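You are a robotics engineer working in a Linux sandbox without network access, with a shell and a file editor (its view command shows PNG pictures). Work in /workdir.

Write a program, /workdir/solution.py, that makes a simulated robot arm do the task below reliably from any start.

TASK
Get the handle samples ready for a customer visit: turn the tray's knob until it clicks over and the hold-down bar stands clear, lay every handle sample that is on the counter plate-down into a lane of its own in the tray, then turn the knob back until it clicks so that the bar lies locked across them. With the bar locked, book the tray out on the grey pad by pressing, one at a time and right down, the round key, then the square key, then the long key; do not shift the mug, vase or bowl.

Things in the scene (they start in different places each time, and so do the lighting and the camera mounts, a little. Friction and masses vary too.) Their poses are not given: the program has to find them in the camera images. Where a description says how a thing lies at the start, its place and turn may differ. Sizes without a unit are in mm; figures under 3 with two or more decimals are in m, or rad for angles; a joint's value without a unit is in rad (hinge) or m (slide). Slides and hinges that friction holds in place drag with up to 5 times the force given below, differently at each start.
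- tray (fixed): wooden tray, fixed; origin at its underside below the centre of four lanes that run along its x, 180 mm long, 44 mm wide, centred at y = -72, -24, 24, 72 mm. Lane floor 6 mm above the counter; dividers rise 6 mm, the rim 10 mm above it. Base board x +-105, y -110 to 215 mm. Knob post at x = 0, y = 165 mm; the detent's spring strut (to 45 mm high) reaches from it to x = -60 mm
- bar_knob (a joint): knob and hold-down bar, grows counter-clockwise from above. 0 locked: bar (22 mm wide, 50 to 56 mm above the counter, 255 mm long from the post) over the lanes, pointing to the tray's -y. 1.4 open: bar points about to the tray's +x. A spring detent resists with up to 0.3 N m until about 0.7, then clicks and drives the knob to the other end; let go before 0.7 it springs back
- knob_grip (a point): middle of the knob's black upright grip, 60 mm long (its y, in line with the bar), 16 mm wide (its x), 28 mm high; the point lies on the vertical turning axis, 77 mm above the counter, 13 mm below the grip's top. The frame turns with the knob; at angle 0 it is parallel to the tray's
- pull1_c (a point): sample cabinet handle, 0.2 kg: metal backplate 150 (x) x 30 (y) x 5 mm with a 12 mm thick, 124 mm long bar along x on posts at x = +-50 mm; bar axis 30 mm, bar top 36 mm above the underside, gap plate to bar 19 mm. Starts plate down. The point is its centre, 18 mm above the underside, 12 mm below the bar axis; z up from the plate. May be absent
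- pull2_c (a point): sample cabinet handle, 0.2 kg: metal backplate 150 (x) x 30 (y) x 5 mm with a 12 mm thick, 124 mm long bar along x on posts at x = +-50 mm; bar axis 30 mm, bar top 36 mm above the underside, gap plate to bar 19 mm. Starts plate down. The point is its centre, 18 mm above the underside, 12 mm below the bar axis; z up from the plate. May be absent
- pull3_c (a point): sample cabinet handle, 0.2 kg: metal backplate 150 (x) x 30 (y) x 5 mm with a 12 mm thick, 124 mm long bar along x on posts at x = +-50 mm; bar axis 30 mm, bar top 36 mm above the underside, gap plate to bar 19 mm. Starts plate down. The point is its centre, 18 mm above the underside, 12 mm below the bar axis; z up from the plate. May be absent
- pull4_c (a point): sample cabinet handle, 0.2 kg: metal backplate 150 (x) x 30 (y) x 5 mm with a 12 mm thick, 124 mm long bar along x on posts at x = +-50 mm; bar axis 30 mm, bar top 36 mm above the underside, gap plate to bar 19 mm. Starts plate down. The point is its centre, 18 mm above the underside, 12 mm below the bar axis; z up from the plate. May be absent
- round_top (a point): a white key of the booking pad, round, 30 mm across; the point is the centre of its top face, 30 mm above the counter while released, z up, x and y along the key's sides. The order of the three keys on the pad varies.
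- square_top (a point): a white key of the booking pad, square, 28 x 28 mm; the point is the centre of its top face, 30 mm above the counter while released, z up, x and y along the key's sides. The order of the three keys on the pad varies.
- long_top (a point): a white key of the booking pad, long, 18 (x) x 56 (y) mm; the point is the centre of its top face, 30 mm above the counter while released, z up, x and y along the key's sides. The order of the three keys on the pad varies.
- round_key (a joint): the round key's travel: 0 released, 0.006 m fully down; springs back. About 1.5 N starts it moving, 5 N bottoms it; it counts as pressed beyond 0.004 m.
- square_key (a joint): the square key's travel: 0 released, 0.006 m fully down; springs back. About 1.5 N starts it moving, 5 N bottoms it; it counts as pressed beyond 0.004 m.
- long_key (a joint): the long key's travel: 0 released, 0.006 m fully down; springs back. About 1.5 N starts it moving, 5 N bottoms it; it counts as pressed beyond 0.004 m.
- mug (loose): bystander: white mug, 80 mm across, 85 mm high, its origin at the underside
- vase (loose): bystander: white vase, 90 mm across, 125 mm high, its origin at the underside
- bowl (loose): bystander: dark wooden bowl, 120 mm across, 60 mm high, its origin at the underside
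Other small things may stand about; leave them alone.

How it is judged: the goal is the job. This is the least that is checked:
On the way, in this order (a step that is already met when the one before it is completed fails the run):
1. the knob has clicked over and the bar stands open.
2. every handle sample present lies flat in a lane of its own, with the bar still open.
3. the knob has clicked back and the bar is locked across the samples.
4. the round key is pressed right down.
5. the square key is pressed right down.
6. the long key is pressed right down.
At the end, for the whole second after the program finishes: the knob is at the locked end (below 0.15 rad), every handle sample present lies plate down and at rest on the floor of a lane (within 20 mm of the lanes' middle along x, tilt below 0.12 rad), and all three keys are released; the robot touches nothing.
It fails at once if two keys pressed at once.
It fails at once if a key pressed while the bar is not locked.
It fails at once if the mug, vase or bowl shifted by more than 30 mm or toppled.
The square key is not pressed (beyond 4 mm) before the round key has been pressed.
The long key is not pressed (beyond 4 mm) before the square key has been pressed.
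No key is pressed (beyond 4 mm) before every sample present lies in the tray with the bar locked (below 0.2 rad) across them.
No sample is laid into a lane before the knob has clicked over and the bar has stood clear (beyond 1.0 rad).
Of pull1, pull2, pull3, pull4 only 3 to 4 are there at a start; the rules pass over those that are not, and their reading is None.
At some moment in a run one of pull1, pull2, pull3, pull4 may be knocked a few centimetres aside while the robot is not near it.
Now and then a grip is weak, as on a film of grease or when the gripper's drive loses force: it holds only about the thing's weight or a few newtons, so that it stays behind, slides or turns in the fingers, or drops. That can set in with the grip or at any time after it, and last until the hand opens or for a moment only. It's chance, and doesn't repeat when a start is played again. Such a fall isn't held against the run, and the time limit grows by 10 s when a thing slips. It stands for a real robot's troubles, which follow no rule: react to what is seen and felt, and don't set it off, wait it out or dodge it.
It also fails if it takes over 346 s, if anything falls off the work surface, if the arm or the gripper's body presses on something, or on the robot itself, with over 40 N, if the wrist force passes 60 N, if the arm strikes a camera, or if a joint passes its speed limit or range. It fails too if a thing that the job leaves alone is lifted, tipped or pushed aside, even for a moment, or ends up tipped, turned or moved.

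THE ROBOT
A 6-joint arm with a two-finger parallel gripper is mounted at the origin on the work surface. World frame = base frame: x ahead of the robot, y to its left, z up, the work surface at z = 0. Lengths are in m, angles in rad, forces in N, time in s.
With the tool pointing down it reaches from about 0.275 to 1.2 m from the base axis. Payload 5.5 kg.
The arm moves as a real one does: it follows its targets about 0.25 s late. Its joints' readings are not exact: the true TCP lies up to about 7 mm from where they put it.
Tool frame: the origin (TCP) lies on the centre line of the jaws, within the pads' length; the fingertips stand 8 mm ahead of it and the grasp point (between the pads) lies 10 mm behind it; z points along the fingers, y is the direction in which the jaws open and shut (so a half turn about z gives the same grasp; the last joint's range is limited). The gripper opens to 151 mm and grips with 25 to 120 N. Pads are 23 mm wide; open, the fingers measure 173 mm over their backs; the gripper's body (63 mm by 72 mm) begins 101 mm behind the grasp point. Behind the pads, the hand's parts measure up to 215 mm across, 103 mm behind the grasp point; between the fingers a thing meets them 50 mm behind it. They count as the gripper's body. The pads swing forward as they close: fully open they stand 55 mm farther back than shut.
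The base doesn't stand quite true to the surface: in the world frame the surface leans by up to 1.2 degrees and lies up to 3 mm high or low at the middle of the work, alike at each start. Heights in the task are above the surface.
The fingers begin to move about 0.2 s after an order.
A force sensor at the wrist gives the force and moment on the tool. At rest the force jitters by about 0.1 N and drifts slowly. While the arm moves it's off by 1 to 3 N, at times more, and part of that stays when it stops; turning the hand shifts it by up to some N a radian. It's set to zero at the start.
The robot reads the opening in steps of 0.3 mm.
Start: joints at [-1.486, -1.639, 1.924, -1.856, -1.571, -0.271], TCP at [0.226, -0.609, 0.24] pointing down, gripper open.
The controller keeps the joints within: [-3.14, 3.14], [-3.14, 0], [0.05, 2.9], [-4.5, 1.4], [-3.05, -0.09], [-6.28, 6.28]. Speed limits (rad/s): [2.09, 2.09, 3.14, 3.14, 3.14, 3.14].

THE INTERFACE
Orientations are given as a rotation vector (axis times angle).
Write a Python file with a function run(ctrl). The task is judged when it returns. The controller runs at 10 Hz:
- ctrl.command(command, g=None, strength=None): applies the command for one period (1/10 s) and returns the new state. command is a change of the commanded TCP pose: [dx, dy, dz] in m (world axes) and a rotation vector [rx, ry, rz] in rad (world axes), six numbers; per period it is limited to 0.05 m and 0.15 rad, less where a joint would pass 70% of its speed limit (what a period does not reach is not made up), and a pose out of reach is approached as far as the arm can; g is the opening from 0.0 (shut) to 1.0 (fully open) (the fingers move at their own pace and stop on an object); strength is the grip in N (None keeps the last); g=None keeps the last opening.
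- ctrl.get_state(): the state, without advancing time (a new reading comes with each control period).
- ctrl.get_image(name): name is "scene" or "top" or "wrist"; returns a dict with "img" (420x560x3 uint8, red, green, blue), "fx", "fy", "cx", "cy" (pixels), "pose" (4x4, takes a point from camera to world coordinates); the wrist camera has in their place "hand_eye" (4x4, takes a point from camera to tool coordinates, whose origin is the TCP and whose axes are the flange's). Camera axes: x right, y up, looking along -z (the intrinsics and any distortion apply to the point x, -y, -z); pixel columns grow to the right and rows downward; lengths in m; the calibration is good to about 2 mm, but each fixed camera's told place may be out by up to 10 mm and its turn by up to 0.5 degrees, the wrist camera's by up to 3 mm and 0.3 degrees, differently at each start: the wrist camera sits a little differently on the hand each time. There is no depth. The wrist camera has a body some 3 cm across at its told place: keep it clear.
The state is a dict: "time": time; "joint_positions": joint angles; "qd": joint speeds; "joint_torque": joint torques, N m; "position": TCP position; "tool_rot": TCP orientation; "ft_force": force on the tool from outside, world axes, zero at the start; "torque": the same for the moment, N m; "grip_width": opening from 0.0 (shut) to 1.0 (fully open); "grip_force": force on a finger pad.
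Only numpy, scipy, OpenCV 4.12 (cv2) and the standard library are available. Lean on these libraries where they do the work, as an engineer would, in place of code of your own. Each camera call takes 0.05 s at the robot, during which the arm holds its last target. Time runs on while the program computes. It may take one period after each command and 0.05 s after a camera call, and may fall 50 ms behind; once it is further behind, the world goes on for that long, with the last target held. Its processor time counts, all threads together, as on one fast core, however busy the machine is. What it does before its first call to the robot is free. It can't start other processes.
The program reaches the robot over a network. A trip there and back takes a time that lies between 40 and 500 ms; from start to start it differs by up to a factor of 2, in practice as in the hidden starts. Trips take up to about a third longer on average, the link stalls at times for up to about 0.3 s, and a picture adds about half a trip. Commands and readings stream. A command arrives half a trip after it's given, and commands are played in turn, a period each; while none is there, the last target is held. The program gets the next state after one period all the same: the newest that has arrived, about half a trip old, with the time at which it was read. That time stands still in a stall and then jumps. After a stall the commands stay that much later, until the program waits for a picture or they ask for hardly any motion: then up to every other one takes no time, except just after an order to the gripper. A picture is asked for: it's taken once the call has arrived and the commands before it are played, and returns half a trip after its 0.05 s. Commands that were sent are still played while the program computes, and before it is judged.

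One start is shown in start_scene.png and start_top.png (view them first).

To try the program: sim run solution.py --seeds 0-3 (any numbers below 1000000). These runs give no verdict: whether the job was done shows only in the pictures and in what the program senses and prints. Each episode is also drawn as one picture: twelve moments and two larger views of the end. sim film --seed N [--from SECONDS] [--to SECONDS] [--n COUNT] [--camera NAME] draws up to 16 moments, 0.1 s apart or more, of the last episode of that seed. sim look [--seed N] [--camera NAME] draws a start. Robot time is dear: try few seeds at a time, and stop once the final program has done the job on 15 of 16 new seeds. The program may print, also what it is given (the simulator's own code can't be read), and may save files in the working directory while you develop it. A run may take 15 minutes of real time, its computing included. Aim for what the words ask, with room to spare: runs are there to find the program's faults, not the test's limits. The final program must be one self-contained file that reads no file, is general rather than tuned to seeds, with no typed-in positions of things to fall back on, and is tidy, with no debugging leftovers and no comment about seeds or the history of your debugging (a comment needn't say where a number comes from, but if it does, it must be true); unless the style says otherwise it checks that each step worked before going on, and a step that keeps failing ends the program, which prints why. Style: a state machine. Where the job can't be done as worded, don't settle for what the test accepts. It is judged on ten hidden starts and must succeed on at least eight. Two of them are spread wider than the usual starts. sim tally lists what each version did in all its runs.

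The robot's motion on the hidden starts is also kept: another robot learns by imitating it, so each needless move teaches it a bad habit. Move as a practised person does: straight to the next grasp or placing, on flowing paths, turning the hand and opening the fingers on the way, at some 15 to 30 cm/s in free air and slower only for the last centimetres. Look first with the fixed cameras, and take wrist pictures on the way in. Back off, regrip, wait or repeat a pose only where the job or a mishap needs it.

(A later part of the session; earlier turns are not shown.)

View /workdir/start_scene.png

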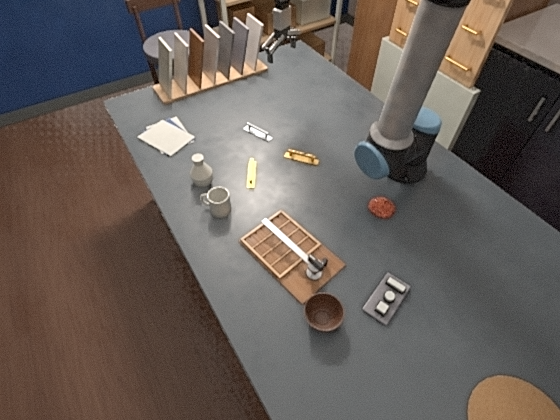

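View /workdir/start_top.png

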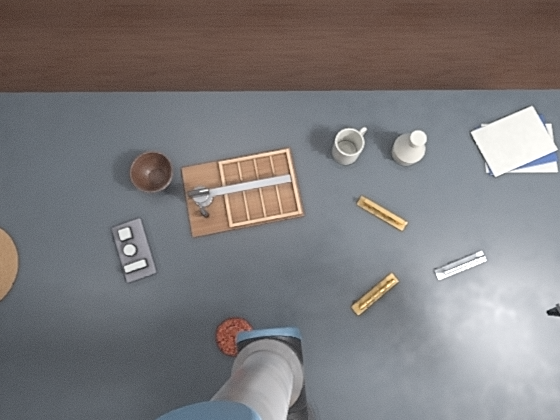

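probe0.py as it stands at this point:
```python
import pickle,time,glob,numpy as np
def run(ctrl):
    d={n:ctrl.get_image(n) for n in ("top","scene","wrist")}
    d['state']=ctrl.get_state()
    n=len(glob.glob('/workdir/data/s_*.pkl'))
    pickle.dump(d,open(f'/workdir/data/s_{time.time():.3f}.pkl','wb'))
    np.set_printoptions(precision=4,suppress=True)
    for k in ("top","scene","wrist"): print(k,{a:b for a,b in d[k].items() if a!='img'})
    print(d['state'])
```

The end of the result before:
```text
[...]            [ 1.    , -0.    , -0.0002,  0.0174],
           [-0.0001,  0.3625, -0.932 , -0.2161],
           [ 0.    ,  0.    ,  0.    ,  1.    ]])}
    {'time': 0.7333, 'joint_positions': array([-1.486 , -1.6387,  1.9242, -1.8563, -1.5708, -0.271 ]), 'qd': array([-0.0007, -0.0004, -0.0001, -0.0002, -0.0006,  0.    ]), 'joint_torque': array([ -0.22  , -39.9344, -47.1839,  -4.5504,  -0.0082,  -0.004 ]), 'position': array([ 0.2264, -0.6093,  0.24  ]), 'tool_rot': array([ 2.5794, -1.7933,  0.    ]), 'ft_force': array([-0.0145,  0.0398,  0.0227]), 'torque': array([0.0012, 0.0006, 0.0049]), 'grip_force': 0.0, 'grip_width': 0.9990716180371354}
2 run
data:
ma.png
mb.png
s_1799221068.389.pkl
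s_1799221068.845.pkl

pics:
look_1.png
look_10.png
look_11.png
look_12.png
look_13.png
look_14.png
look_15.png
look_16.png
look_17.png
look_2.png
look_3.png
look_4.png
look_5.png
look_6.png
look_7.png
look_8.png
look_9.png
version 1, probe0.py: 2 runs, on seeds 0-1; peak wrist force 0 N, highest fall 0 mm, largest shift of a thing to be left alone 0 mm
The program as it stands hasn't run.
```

```bash
cd /workdir; sed -i '/print/d' probe0.py; sim run probe0.py --seeds 2-23 | grep -c ran; python3 - <<'E'
import glob,os,pickle,cv2,numpy as np
fs=sorted(glob.glob('data/s_*.pkl'))
for i,f in enumerate(fs): os.rename(f,f'data/start{i:02d}.pkl')
D=[pickle.load(open(f'data/start{i:02d}.pkl','rb')) for i in range(len(fs))]
print([round(d['state']['time'],2) for d in D])
def rect(c,z=0,res=0.002):
    xs=np.arange(0.95,0.15,-res); ys=np.arange(0.65,-0.7,-res)
    Y,X=np.meshgrid(ys,xs); P=np.stack([X,Y,0*X+z],-1)
    T=c['pose']; q=(P-T[:3,3])@T[:3,:3]
    u=c['fx']*q[...,0]/-q[...,2]+c['cx']; v=-c['fy']*q[...,1]/-q[...,2]+c['cy']
    return cv2.remap(c['img'][...,::-1].copy(),u.astype('f'),v.astype('f'),cv2.INTER_CUBIC)
cv2.imwrite('data/m.png',np.vstack([np.hstack([rect(D[i]['top']),rect(D[i]['scene'])]) for i in (12,14,17,19)]))
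E
```

View /workdir/data/m.png

```text
22
[0.73, 1.12, 0.73, 0.95, 1.14, 0.79, 0.8, 0.94, 0.76, 0.85, 0.73, 0.86, 0.78, 1.01, 1.1, 0.76, 0.69, 0.84, 0.78, 0.76, 0.63, 0.62, 0.62, 0.73]
```

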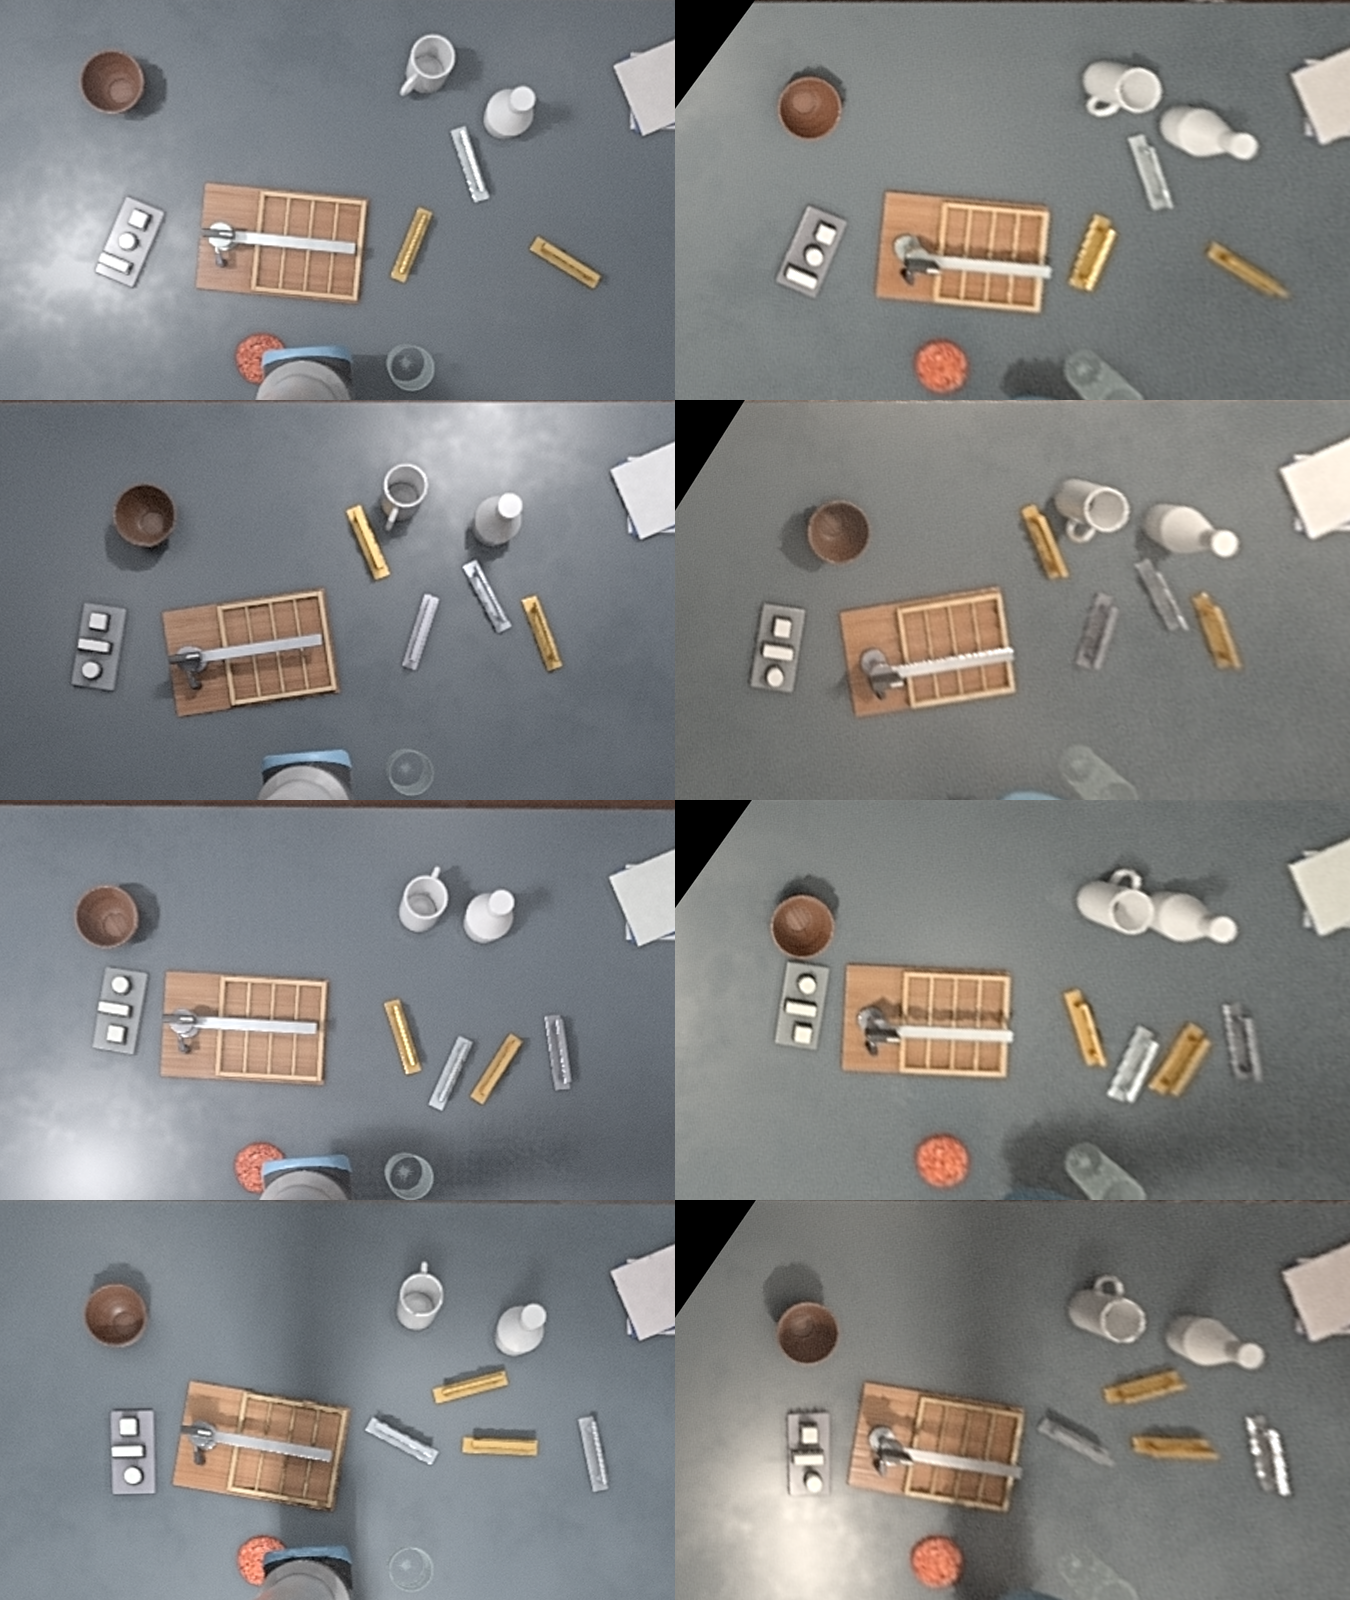

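```bash
cd /workdir; cat > plib.py <<'E'
import pickle,time,numpy as np
from scipy.spatial.transform import Rotation as R
class P:
    def __init__(s,c):
        s.c=c; st=c.get_state(); x=R.from_rotvec(st['tool_rot']).as_matrix()[:,0]
        s.p=np.r_[st['position'],np.arctan2(x[1],x[0])]; s.log=[]; s.pics=[]; s.st=st
    def step(s,q,g=None,f=None):
        d=q-s.p; s.p=np.array(q,float); s.st=s.c.command([*d[:3],0,0,d[3]],g,f); s.log.append((s.p.copy(),g,s.st)); return s.st
    def go(s,q,g=None,v=.25):
        q=np.array(q,float);a=s.p.copy(); T=max(np.linalg.norm((q-a)[:3])/v,abs(q[3]-a[3])/.8,.3); n=int(np.ceil(T*10))+2
        for i in range(1,n+1):
            u=i/n; s.step(a+(q-a)*(3*u*u-2*u**3),g)
    def wait(s,n,g=None,f=None):
        for i in range(n): s.step(s.p,g,f)
    def pic(s,n='wrist'):
        a=s.c.get_state(); im=s.c.get_image(n); im['before']=a; im['state']=s.c.get_state(); im['i']=len(s.log); s.pics.append(im)
    def save(s,n): pickle.dump((s.log,s.pics),open(f'/workdir/data/{n}.pkl','wb'))
E
cat plib.py > probe1.py; cat >> probe1.py <<'E'
def run(ctrl):
    r=P(ctrl); r.pic('top')
    r.go([.46,.13,.22,-1.45],.35); r.pic(); r.wait(8); r.pic()
    r.go([.44,.27,.16,-1.45],.35); r.wait(6); r.pic(); r.pic('scene')
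    r.go([.458,.454,.12,-1.6],0); r.wait(6); r.pic()
    r.go([.47,.11,.12,.14],.2); r.wait(6); r.pic(); r.pic('scene')
    r.go([.488,-.192,.13,-.3],.35); r.wait(6); r.pic()
    r.go([.556,-.324,.16,.5],.35); r.wait(6); r.pic()
    r.go([.484,-.434,.13,.35],.35); r.wait(6); r.pic(); r.pic('scene')
    r.go([.38,-.36,.13,.35],0); r.wait(6); r.pic()
    r.go([.38,-.36,.025,.35],0); r.wait(8)
    f0=r.st['ft_force'][2]
    for i in range(70):
        r.step(r.p-[0,0,.0005,0])
        if r.st['ft_force'][2]-f0>5: break
    r.wait(8); r.pic(); r.go(r.p+[0,0,.05,0]); r.wait(5)
    r.save('p1')
E
sim run probe1.py --seeds 14; python3 - <<'E'
import pickle,cv2,numpy as np
np.set_printoptions(precision=4,suppress=True,linewidth=200)
L,P=pickle.load(open('data/p1.pkl','rb'))
I=[p['img'][...,::-1] for p in P]; I+=[I[0]*0]*(15-len(I))
cv2.imwrite('data/m.png',np.vstack([np.hstack(I[i:i+3]) for i in range(0,15,3)]))
for p in P: print(p['i'],p['before']['time'],p['state']['time'],p['state']['position'],list(p.keys()))
for i,(p,g,s) in enumerate(L):
    if i<60 or i>len(L)-70: print(i,round(s['time'],2),p,s['position'],s['ft_force'].round(1),round(s['grip_width'],3))
E
```

View /workdir/data/m.png

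```text
seed 14: stopped at 27.61 s: the force at the wrist passed 60 N (27.61 s)
  peaks (forces smoothed over 0.04 s; joint_speed as a share of its limit): {'wrist_N': 61.09, 'joint_speed': 0.47}
seed 14 drawn, picture: /workdir/pics/film_25_14.png
1 run
Traceback (most recent call last):
  File "<stdin>", line 3, in <module>
FileNotFoundError: [Errno 2] No such file or directory: 'data/p1.pkl'
```

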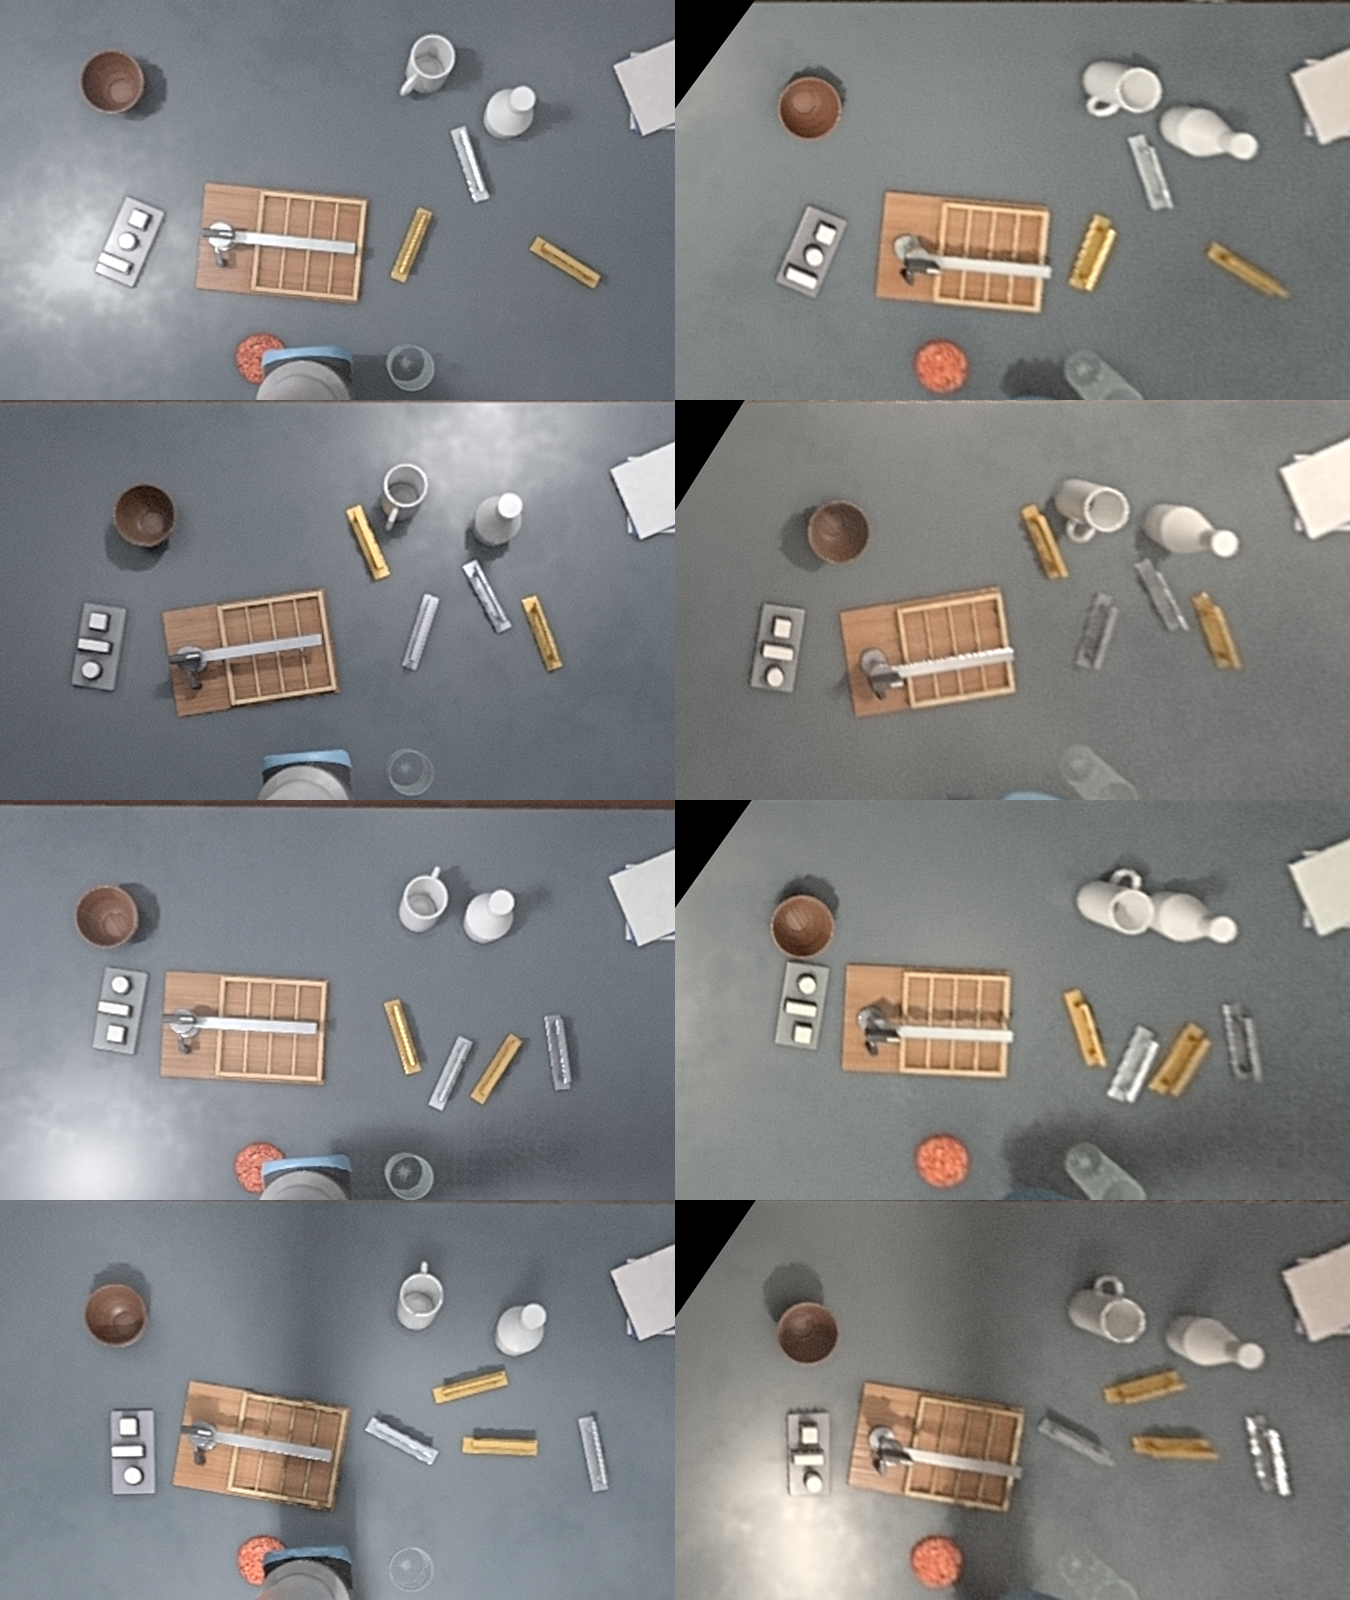

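View /workdir/pics/film_25_14.png

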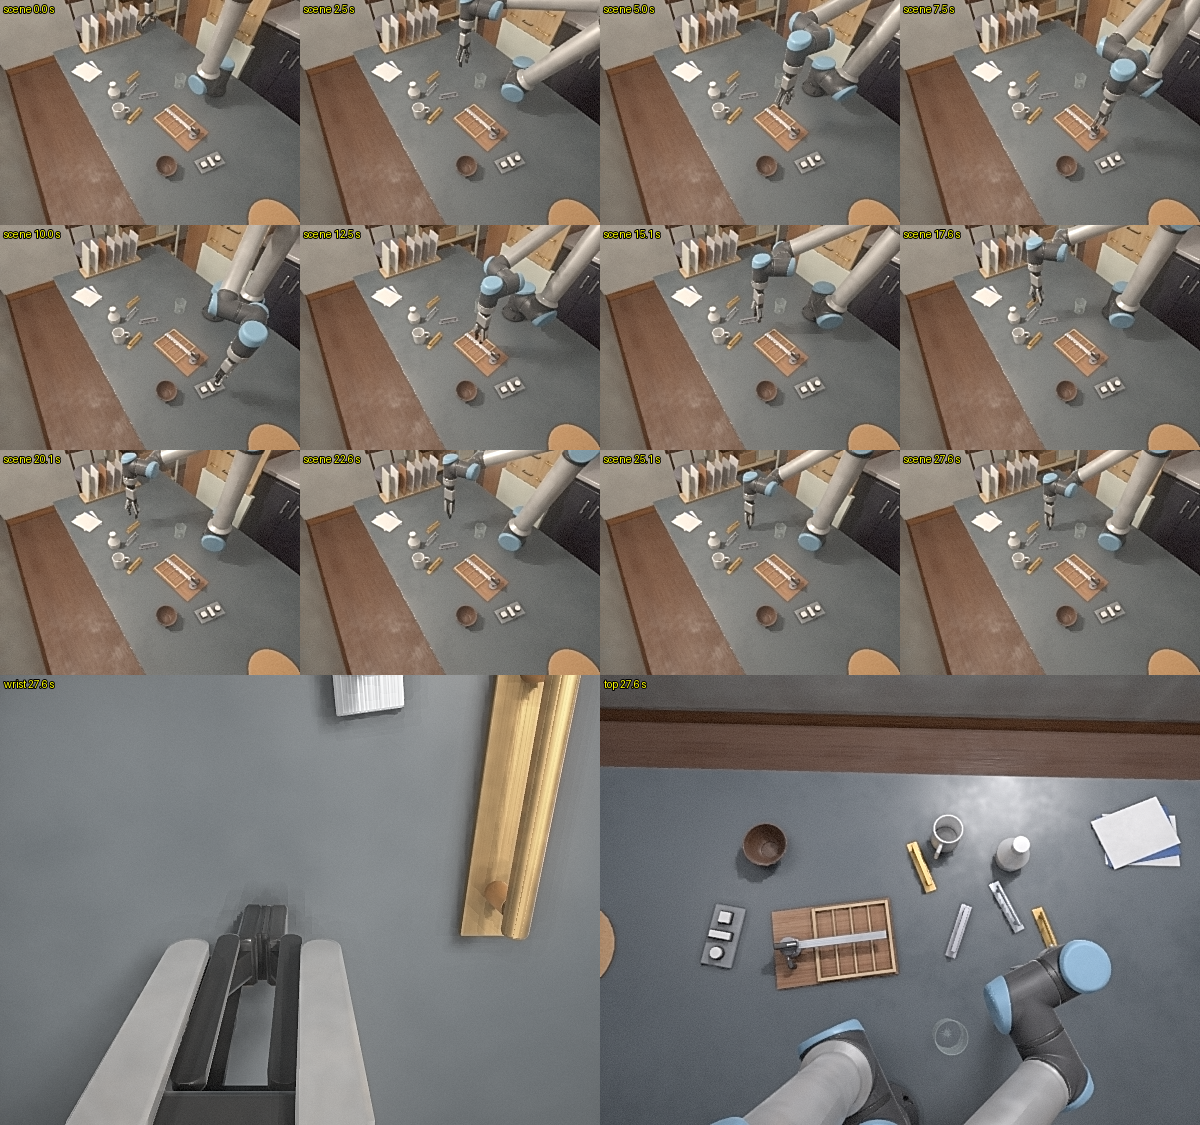

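```bash
cd /workdir; python3 - <<'E'
s=open('probe1.py').read()
s=s.replace("r.go([.38,-.36,.025,.35],0); r.wait(8)","r.go([.38,-.36,.018,.35],0); r.wait(8); r.save('p1')")
s=s.replace("range(70)","range(120)").replace(".0005,0]",".00015,0]").replace("-f0>5","-f0>3")
open('probe1.py','w').write(s)
E
sim run probe1.py --seeds 14; cat > show.py <<'E'
import pickle,cv2,numpy as np,sys
np.set_printoptions(precision=4,suppress=True,linewidth=200)
L,P=pickle.load(open(f'data/{sys.argv[1]}.pkl','rb'))
I=[p['img'][...,::-1] for p in P]; n=-(-len(I)//3)*3; I+=[I[0]*0]*(n-len(I))
cv2.imwrite('data/m.png',np.vstack([np.hstack(I[i:i+3]) for i in range(0,n,3)]))
for p in P: print(p['i'],round(p['before']['time'],3),round(p['state']['time'],3),p['before']['position'],p['state']['position'])
for r in sys.argv[2:]:
  a,b=map(int,r.split(':'))
  for i,(p,g,s) in list(enumerate(L))[a:b]:
    print(i,round(s['time'],2),p,s['position'],s['ft_force'].round(1),s['torque'].round(2),round(s['grip_width']*151,1),round(s['grip_force'],1))
E
python3 show.py p1 0:50 -50:-1
```

View /workdir/data/m.png

```text
seed 14: ran (32.92 s)
  peaks (forces smoothed over 0.04 s; joint_speed as a share of its limit): {'wrist_N': 47.66, 'joint_speed': 0.47}
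seed 14 drawn, picture: /workdir/pics/film_26_14.png
1 run
0 0.0 0.283 [ 0.2264 -0.6093  0.24  ] [ 0.2264 -0.6093  0.24  ]
34 3.7 4.133 [0.4466 0.084  0.2214] [0.4587 0.1254 0.2201]
42 4.958 5.417 [0.46 0.13 0.22] [0.46 0.13 0.22]
57 6.892 7.35 [0.4405 0.2668 0.1614] [0.44   0.2699 0.16  ]
57 7.35 7.792 [0.44   0.2699 0.16  ] [0.44 0.27 0.16]
73 9.4 9.825 [0.4579 0.4514 0.1206] [0.458  0.4539 0.12  ]
103 12.825 13.225 [0.47   0.1114 0.12  ] [0.47   0.1101 0.12  ]
103 13.225 13.667 [0.47   0.1101 0.12  ] [0.47 0.11 0.12]
124 15.733 16.367 [ 0.4879 -0.189   0.1299] [ 0.488 -0.192  0.13 ]
142 18.167 18.592 [ 0.5551 -0.3223  0.1596] [ 0.5559 -0.3239  0.16  ]
156 19.983 20.308 [ 0.4858 -0.4315  0.1307] [ 0.4841 -0.4338  0.1301]
156 20.308 20.758 [ 0.4841 -0.4338  0.1301] [ 0.484 -0.434  0.13 ]
170 22.175 22.608 [ 0.3822 -0.3617  0.1301] [ 0.3801 -0.3601  0.13  ]
243 29.917 30.35 [ 0.3801 -0.3603  0.0114] [ 0.3801 -0.3603  0.0114]
0 0.38 [ 0.227  -0.6074  0.24   -1.2156] [ 0.2264 -0.6093  0.24  ] [ 0.1 -0.  -0. ] [-0.  0. -0.] 150.9 0.0
1 0.47 [ 0.2288 -0.602   0.2398 -1.2174] [ 0.2264 -0.6093  0.24  ] [ 0.1 -0.   0. ] [ 0.  0. -0.] 150.9 0.0
2 0.57 [ 0.2316 -0.5931  0.2396 -1.2202] [ 0.2264 -0.6093  0.24  ] [ 0.1 -0.1 -0.1] [-0.    0.01 -0.  ] 150.9 0.0
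3 0.7 [ 0.2354 -0.581   0.2393 -1.224 ] [ 0.2266 -0.6087  0.24  ] [-0.4 -0.  -0.4] [-0.06  0.02  0.  ] 150.9 0.0
4 0.8 [ 0.2401 -0.5661  0.2389 -1.2288] [ 0.2273 -0.6067  0.2399] [-0.1 -0.5  0.2] [-0.09  0.03 -0.  ] 143.0 0.0
5 0.91 [ 0.2457 -0.5484  0.2384 -1.2344] [ 0.2288 -0.6016  0.2398] [-0.1 -0.5 -0.7] [-0.11  0.03  0.  ] 128.5 0.0
6 1.0 [ 0.2521 -0.5282  0.2378 -1.2408] [ 0.231  -0.595   0.2397] [ 0.1  0.7 -0.3] [-0.01 -0.   -0.  ] 112.9 0.0
7 1.1 [ 0.2591 -0.5058  0.2372 -1.2479] [ 0.2337 -0.5864  0.2395] [-0.  -0.4  0.6] [-0.1   0.03  0.  ] 93.3 0.0
8 1.21 [ 0.2669 -0.4813  0.2366 -1.2557] [ 0.2378 -0.5738  0.2391] [-0.7 -1.  -0.9] [-0.12  0.02  0.01] 74.0 0.0
9 1.31 [ 0.2752 -0.4551  0.2358 -1.264 ] [ 0.2426 -0.559   0.2389] [ 0.3 -0.7 -1. ] [-0.1   0.03  0.01] 57.8 0.0
10 1.4 [ 0.284  -0.4272  0.2351 -1.2729] [ 0.2478 -0.5428  0.2385] [-1.5 -0.8  0.3] [-0.08  0.03 -0.01] 52.8 0.0
11 1.48 [ 0.2932 -0.398   0.2343 -1.2822] [ 0.2526 -0.528   0.2383] [-0.2 -2.8  0.1] [-0.08  0.02  0.  ] 52.8 0.0
12 1.57 [ 0.3028 -0.3677  0.2335 -1.2918] [ 0.2598 -0.5062  0.2378] [-0.2 -1.9 -0.6] [-0.06  0.02 -0.01] 52.8 0.0
13 1.69 [ 0.3126 -0.3365  0.2326 -1.3017] [ 0.2688 -0.4782  0.2372] [-0.1 -0.1 -1. ] [-0.05  0.01 -0.  ] 52.8 0.0
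14 1.79 [ 0.3227 -0.3046  0.2318 -1.3119] [ 0.2773 -0.4521  0.2365] [1.5 0.5 0.3] [-0.05  0.01  0.01] 52.8 0.0
15 1.88 [ 0.3329 -0.2722  0.2309 -1.3222] [ 0.2848 -0.4292  0.236 ] [-0.8 -0.9  0.5] [-0.05  0.01 -0.  ] 52.8 0.0
16 1.98 [ 0.3432 -0.2397  0.23   -1.3325] [ 0.295  -0.398   0.2352] [-0.5 -0.  -2.7] [-0.04  0.   -0.  ] 52.8 0.0
17 2.09 [ 0.3535 -0.2071  0.2291 -1.3429] [ 0.3055 -0.3654  0.2343] [ 0.6  0.9 -0.3] [-0.03  0.    0.01] 52.8 0.0
18 2.2 [ 0.3637 -0.1747  0.2283 -1.3531] [ 0.3165 -0.3319  0.2333] [0.3 0.4 0.6] [-0.02  0.01  0.01] 52.8 0.0
19 2.3 [ 0.3738 -0.1428  0.2274 -1.3633] [ 0.3268 -0.3002  0.2324] [-0.5  0.9  1. ] [-0.01  0.   -0.  ] 52.8 0.0
20 2.39 [ 0.3837 -0.1116  0.2265 -1.3732] [ 0.3363 -0.2708  0.2315] [-1.2  2.3 -0.4] [-0.01 -0.01  0.  ] 52.8 0.0
21 2.46 [ 0.3933 -0.0813  0.2257 -1.3828] [ 0.3432 -0.2494  0.2309] [-1.6  0.7 -1.4] [ 0.   -0.   -0.01] 52.8 0.0
22 2.6 [ 0.4025 -0.0521  0.2249 -1.3921] [ 0.3579 -0.2037  0.2294] [0.3 1.5 1.5] [ 0.01 -0.01 -0.  ] 52.8 0.0
23 2.66 [ 0.4113 -0.0242  0.2242 -1.401 ] [ 0.3638 -0.1851  0.2288] [-0.7 -0.2 -0.5] [ 0.02 -0.01 -0.  ] 52.8 0.0
24 2.79 [ 0.4196  0.002   0.2235 -1.4093] [ 0.3771 -0.143   0.2275] [ 0.  -0.8  0.8] [ 0.01 -0.01  0.01] 52.8 0.0
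25 2.9 [ 0.4273  0.0265  0.2228 -1.4171] [ 0.3876 -0.1097  0.2265] [-0.2  0.1 -0.5] [ 0.03 -0.03  0.  ] 52.8 0.0
26 2.99 [ 0.4344  0.0489  0.2222 -1.4242] [ 0.3961 -0.0824  0.2258] [-1.1  1.1 -0.2] [ 0.03 -0.02  0.01] 52.8 0.0
27 3.08 [ 0.4407  0.0691  0.2217 -1.4306] [ 0.4035 -0.0584  0.2252] [-1.5 -0.7 -1.5] [ 0.04 -0.03  0.  ] 52.8 0.0
28 3.21 [ 0.4463  0.0867  0.2212 -1.4362] [ 0.4147 -0.0218  0.2242] [ 0.5  0.9 -0.2] [ 0.06 -0.02 -0.  ] 52.8 0.0
29 3.27 [ 0.4511  0.1017  0.2208 -1.441 ] [ 0.4193 -0.0067  0.2238] [ 0.5 -0.2 -0.1] [ 0.06 -0.03  0.  ] 52.8 0.0
30 3.39 [ 0.4549  0.1137  0.2204 -1.4448] [0.4286 0.0238 0.2231] [ 0.6  2.2 -1.3] [ 0.06 -0.04  0.02] 52.8 0.0
31 3.51 [ 0.4577  0.1226  0.2202 -1.4477] [0.4363 0.0494 0.2224] [ 1.8  0.4 -0.5] [ 0.12 -0.04 -0.01] 52.8 0.0
32 3.59 [ 0.4594  0.1281  0.2201 -1.4494] [0.4411 0.0656 0.222 ] [0.2 1.7 0. ] [ 0.08 -0.04  0.  ] 52.8 0.0
33 3.7 [ 0.46  0.13  0.22 -1.45] [0.4466 0.084  0.2214] [-0.6  1.  -1.2] [ 0.08 -0.03 -0.01] 52.8 0.0
34 4.25 [ 0.46  0.13  0.22 -1.45] [0.4594 0.128  0.2201] [-0.3  0.5  0.2] [ 0.05 -0.03  0.02] 52.8 0.0
35 4.36 [ 0.46  0.13  0.22 -1.45] [0.4597 0.1292 0.22  ] [0.4 0.3 0.1] [ 0.03 -0.02 -0.  ] 52.8 0.0
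36 4.47 [ 0.46  0.13  0.22 -1.45] [0.4599 0.1297 0.22  ] [0.4 0.2 0.1] [ 0.02 -0.02 -0.01] 52.8 0.0
37 4.57 [ 0.46  0.13  0.22 -1.45] [0.4599 0.1298 0.22  ] [0.2 0.1 0.2] [ 0.02 -0.02 -0.  ] 52.8 0.0
38 4.67 [ 0.46  0.13  0.22 -1.45] [0.46   0.1299 0.22  ] [ 0.1 -0.   0.1] [ 0.02 -0.01 -0.  ] 52.8 0.0
39 4.76 [ 0.46  0.13  0.22 -1.45] [0.46 0.13 0.22] [0.1 0.1 0. ] [ 0.02 -0.02  0.  ] 52.8 0.0
40 4.86 [ 0.46  0.13  0.22 -1.45] [0.46 0.13 0.22] [0.2 0.2 0.2] [ 0.02 -0.02 -0.  ] 52.8 0.0
41 4.96 [ 0.46  0.13  0.22 -1.45] [0.46 0.13 0.22] [0.  0.  0.1] [ 0.03 -0.03  0.  ] 52.8 0.0
42 5.51 [ 0.4593  0.1348  0.2179 -1.45  ] [0.46 0.13 0.22] [0.1 0.1 0.1] [ 0.01 -0.02 -0.  ] 52.8 0.0
43 5.61 [ 0.4575  0.1477  0.2124 -1.45  ] [0.46 0.13 0.22] [0.3 0.1 0. ] [ 0.01 -0.01 -0.  ] 52.8 0.0
44 5.71 [ 0.4548  0.1663  0.2044 -1.45  ] [0.46   0.1301 0.22  ] [ 0.3 -0.3  0.2] [-0.03 -0.02  0.  ] 52.8 0.0
45 5.82 [ 0.4517  0.1884  0.195  -1.45  ] [0.4598 0.1317 0.2193] [ 0.3 -1.2  0.3] [-0.11 -0.03  0.01] 52.8 0.0
46 5.9 [ 0.4483  0.2116  0.185  -1.45  ] [0.4593 0.1359 0.2175] [ 0.3 -0.4 -0.7] [-0.15 -0.03 -0.01] 52.8 0.0
47 5.99 [ 0.4452  0.2337  0.1756 -1.45  ] [0.4583 0.1444 0.2139] [-0.7 -1.2  0.7] [-0.15 -0.03 -0.  ] 52.8 0.0
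48 6.08 [ 0.4425  0.2523  0.1676 -1.45  ] [0.4569 0.1559 0.209 ] [ 0.9 -1.   0.9] [-0.12 -0.03 -0.  ] 52.8 0.0
49 6.21 [ 0.4407  0.2652  0.1621 -1.45  ] [0.4539 0.1799 0.1987] [ 1.6  0.4 -0.2] [-0.04 -0.02  0.  ] 52.8 0.0
203 26.02 [ 0.38   -0.36    0.0151  0.35  ] [ 0.38   -0.36    0.0159] [-0.2  0.2 -0.2] [-0.01 -0.01 -0.01] 0.0 0.0
204 26.12 [ 0.38  -0.36   0.015  0.35 ] [ 0.38   -0.36    0.0158] [-0.1  0.4 -0.1] [-0.   -0.01 -0.01] 0.0 0.0
205 26.22 [ 0.38   -0.36    0.0148  0.35  ] [ 0.38   -0.36    0.0157] [ 0.1  0.4 -0.3] [-0.   -0.01  0.  ] 0.0 0.0
206 26.28 [ 0.38   -0.36    0.0147  0.35  ] [ 0.38   -0.36    0.0155] [-0.   0.4 -0.2] [-0.01 -0.01 -0.01] 0.0 0.0
207 26.43 [ 0.38   -0.36    0.0145  0.35  ] [ 0.38   -0.36    0.0153] [ 0.1  0.3 -0.3] [-0.   -0.01  0.  ] 0.0 0.0
208 26.52 [ 0.38   -0.36    0.0144  0.35  ] [ 0.38   -0.36    0.0152] [-0.2  0.2 -0.3] [-0.   -0.01 -0.  ] 0.0 0.0
209 26.62 [ 0.38   -0.36    0.0142  0.35  ] [ 0.38  -0.36   0.015] [ 0.2  0.4 -0. ] [-0.01 -0.01 -0.01] 0.0 0.0
210 26.7 [ 0.38   -0.36    0.0141  0.35  ] [ 0.38   -0.36    0.0149] [ 0.3  0.1 -0.2] [ 0.   -0.01 -0.01] -0.0 0.0
211 26.82 [ 0.38   -0.36    0.0139  0.35  ] [ 0.38   -0.36    0.0148] [ 0.1  0.1 -0. ] [ 0.   -0.01  0.  ] 0.0 0.0
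212 26.92 [ 0.38   -0.36    0.0138  0.35  ] [ 0.38   -0.36    0.0146] [-0.1  0.1  0. ] [-0.01 -0.01 -0.  ] -0.0 0.0
213 26.98 [ 0.38   -0.36    0.0136  0.35  ] [ 0.38   -0.36    0.0145] [-0.1  0.1 -0.1] [-0.01 -0.01 -0.01] 0.0 0.0
214 27.12 [ 0.38   -0.36    0.0135  0.35  ] [ 0.38   -0.36    0.0143] [-0.   0.  -0.1] [-0.   -0.01  0.  ] 0.0 0.0
215 27.22 [ 0.38   -0.36    0.0133  0.35  ] [ 0.38   -0.36    0.0141] [-0.   0.1 -0.1] [ 0.01 -0.01  0.01] 0.0 0.0
216 27.32 [ 0.38   -0.36    0.0132  0.35  ] [ 0.38  -0.36   0.014] [ 0.3  0.2 -0.1] [-0.01 -0.02 -0.  ] 0.0 0.0
217 27.42 [ 0.38  -0.36   0.013  0.35 ] [ 0.38   -0.36    0.0138] [ 0.2  0.3 -0.2] [-0.01 -0.01  0.  ] 0.0 0.0
218 27.48 [ 0.38   -0.36    0.0129  0.35  ] [ 0.38   -0.36    0.0138] [ 0.4  0.1 -0.1] [ 0.   -0.   -0.01] 0.0 0.0
219 27.59 [ 0.38   -0.36    0.0127  0.35  ] [ 0.38   -0.36    0.0136] [ 0.6  0.3 -0.1] [-0.   -0.01 -0.01] 0.0 0.0
220 27.68 [ 0.38   -0.36    0.0126  0.35  ] [ 0.38   -0.36    0.0135] [0.4 0.1 0. ] [-0.   -0.01  0.  ] 0.0 0.0
221 27.81 [ 0.38   -0.36    0.0124  0.35  ] [ 0.38   -0.36    0.0133] [-0.1  0.1 -0.1] [-0.01 -0.01 -0.  ] 0.0 0.0
222 27.92 [ 0.38   -0.36    0.0123  0.35  ] [ 0.38   -0.36    0.0131] [-0.1  0.2 -0.1] [ 0.   -0.01  0.  ] 0.0 0.0
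223 28.02 [ 0.38   -0.36    0.0121  0.35  ] [ 0.38   -0.36    0.0129] [-0.  -0.  -0.1] [-0.   -0.01 -0.  ] -0.0 0.0
224 28.12 [ 0.38  -0.36   0.012  0.35 ] [ 0.38   -0.36    0.0128] [ 0. -0. -0.] [-0.01 -0.01  0.  ] -0.0 0.0
225 28.23 [ 0.38   -0.36    0.0118  0.35  ] [ 0.38   -0.36    0.0126] [ 0.   0.2 -0.3] [ 0.   -0.01  0.  ] 0.0 0.0
226 28.3 [ 0.38   -0.36    0.0117  0.35  ] [ 0.38   -0.36    0.0125] [ 0.1 -0.  -0.1] [-0.01 -0.01 -0.  ] 0.0 0.0
227 28.42 [ 0.38   -0.36    0.0115  0.35  ] [ 0.38   -0.36    0.0124] [-0.2  0.1 -0.1] [-0. -0. -0.] 0.0 0.0
228 28.52 [ 0.38   -0.36    0.0114  0.35  ] [ 0.38   -0.36    0.0122] [0.  0.2 0. ] [ 0.   -0.01 -0.  ] 0.0 0.0
229 28.58 [ 0.38   -0.36    0.0112  0.35  ] [ 0.38   -0.36    0.0121] [-0.1  0.1 -0.1] [-0.   -0.02 -0.  ] 0.0 0.0
230 28.72 [ 0.38   -0.36    0.0111  0.35  ] [ 0.38   -0.36    0.0119] [0.1 0.1 0.2] [ 0.01 -0.01  0.  ] 0.0 0.0
231 28.8 [ 0.38   -0.36    0.0109  0.35  ] [ 0.38   -0.36    0.0118] [ 0.  -0.  -0.1] [ 0.   -0.01 -0.  ] 0.0 0.0
232 28.83 [ 0.38   -0.36    0.0108  0.35  ] [ 0.38   -0.36    0.0117] [ 0.2  0.  -0. ] [-0.01 -0.01 -0.  ] 0.0 0.0
233 28.83 [ 0.38   -0.36    0.0106  0.35  ] [ 0.38   -0.36    0.0117] [ 0.2  0.  -0. ] [-0.01 -0.01 -0.  ] 0.0 0.0
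234 29.12 [ 0.38   -0.36    0.0105  0.35  ] [ 0.38   -0.3601  0.0116] [-3.3  5.7 14.1] [2.28 1.44 0.01] 0.0 7.1
235 29.23 [ 0.38   -0.36    0.0105  0.35  ] [ 0.3801 -0.3602  0.0115] [-5.1  7.7 19.7] [3.29 2.06 0.02] 0.0 9.8
236 29.32 [ 0.38   -0.36    0.0105  0.35  ] [ 0.3801 -0.3602  0.0115] [-6.5 10.3 25.7] [4.33 2.71 0.02] 0.0 12.8
237 29.41 [ 0.38   -0.36    0.0105  0.35  ] [ 0.3801 -0.3602  0.0115] [-8.1 13.  31.7] [5.41 3.38 0.03] 0.0 15.9
238 29.52 [ 0.38   -0.36    0.0105  0.35  ] [ 0.3801 -0.3603  0.0115] [-9.8 15.5 37.7] [6.41 4.03 0.03] 0.0 18.7
239 29.6 [ 0.38   -0.36    0.0105  0.35  ] [ 0.3801 -0.3603  0.0114] [-10.6  16.5  40. ] [6.86 4.32 0.03] 0.0 19.9
240 29.68 [ 0.38   -0.36    0.0105  0.35  ] [ 0.3801 -0.3603  0.0114] [-10.9  17.1  41.1] [7.08 4.45 0.03] 0.0 20.4
241 29.82 [ 0.38   -0.36    0.0105  0.35  ] [ 0.3801 -0.3603  0.0114] [-11.1  17.5  42.2] [7.27 4.57 0.03] 0.0 21.0
242 29.92 [ 0.38   -0.36    0.0105  0.35  ] [ 0.3801 -0.3603  0.0114] [-11.4  17.8  42.5] [7.35 4.62 0.03] 0.0 21.1
243 30.45 [ 0.38   -0.36    0.0157  0.35  ] [ 0.3801 -0.3603  0.0114] [-11.5  17.7  42.7] [7.38 4.65 0.03] 0.0 21.2
244 30.52 [ 0.38   -0.36    0.0281  0.35  ] [ 0.3801 -0.3603  0.0114] [-11.3  17.8  42.8] [7.38 4.65 0.02] 0.0 21.2
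245 30.65 [ 0.38   -0.36    0.0429  0.35  ] [ 0.3801 -0.3603  0.0114] [-11.5  17.8  42.7] [7.38 4.66 0.03] 0.0 21.2
246 30.74 [ 0.38   -0.36    0.0553  0.35  ] [ 0.3801 -0.3602  0.0116] [-4.9  8.2 17. ] [3.33 2.15 0.02] 0.0 8.5
247 30.85 [ 0.38   -0.36    0.0605  0.35  ] [ 0.3799 -0.3599  0.0136] [-0.2 -0.2 -1.1] [ 0.02 -0.01 -0.  ] 0.0 0.0
248 30.95 [ 0.38   -0.36    0.0605  0.35  ] [ 0.3799 -0.3599  0.0201] [ 0.7  0.6 -0.7] [ 0.   -0.01 -0.01] 0.0 0.0
249 31.04 [ 0.38   -0.36    0.0605  0.35  ] [ 0.38   -0.36    0.0292] [-0.2 -0.5  0.2] [-0.01 -0.01 -0.  ] 0.0 0.0
250 31.14 [ 0.38   -0.36    0.0605  0.35  ] [ 0.3801 -0.3603  0.0403] [ 0.3 -0.3  0.8] [-0.01 -0.01  0.  ] 0.0 0.0
251 31.26 [ 0.38   -0.36    0.0605  0.35  ] [ 0.3802 -0.3604  0.0505] [-0.5  1.2  0.4] [-0.   -0.01 -0.01] 0.0 0.0
```

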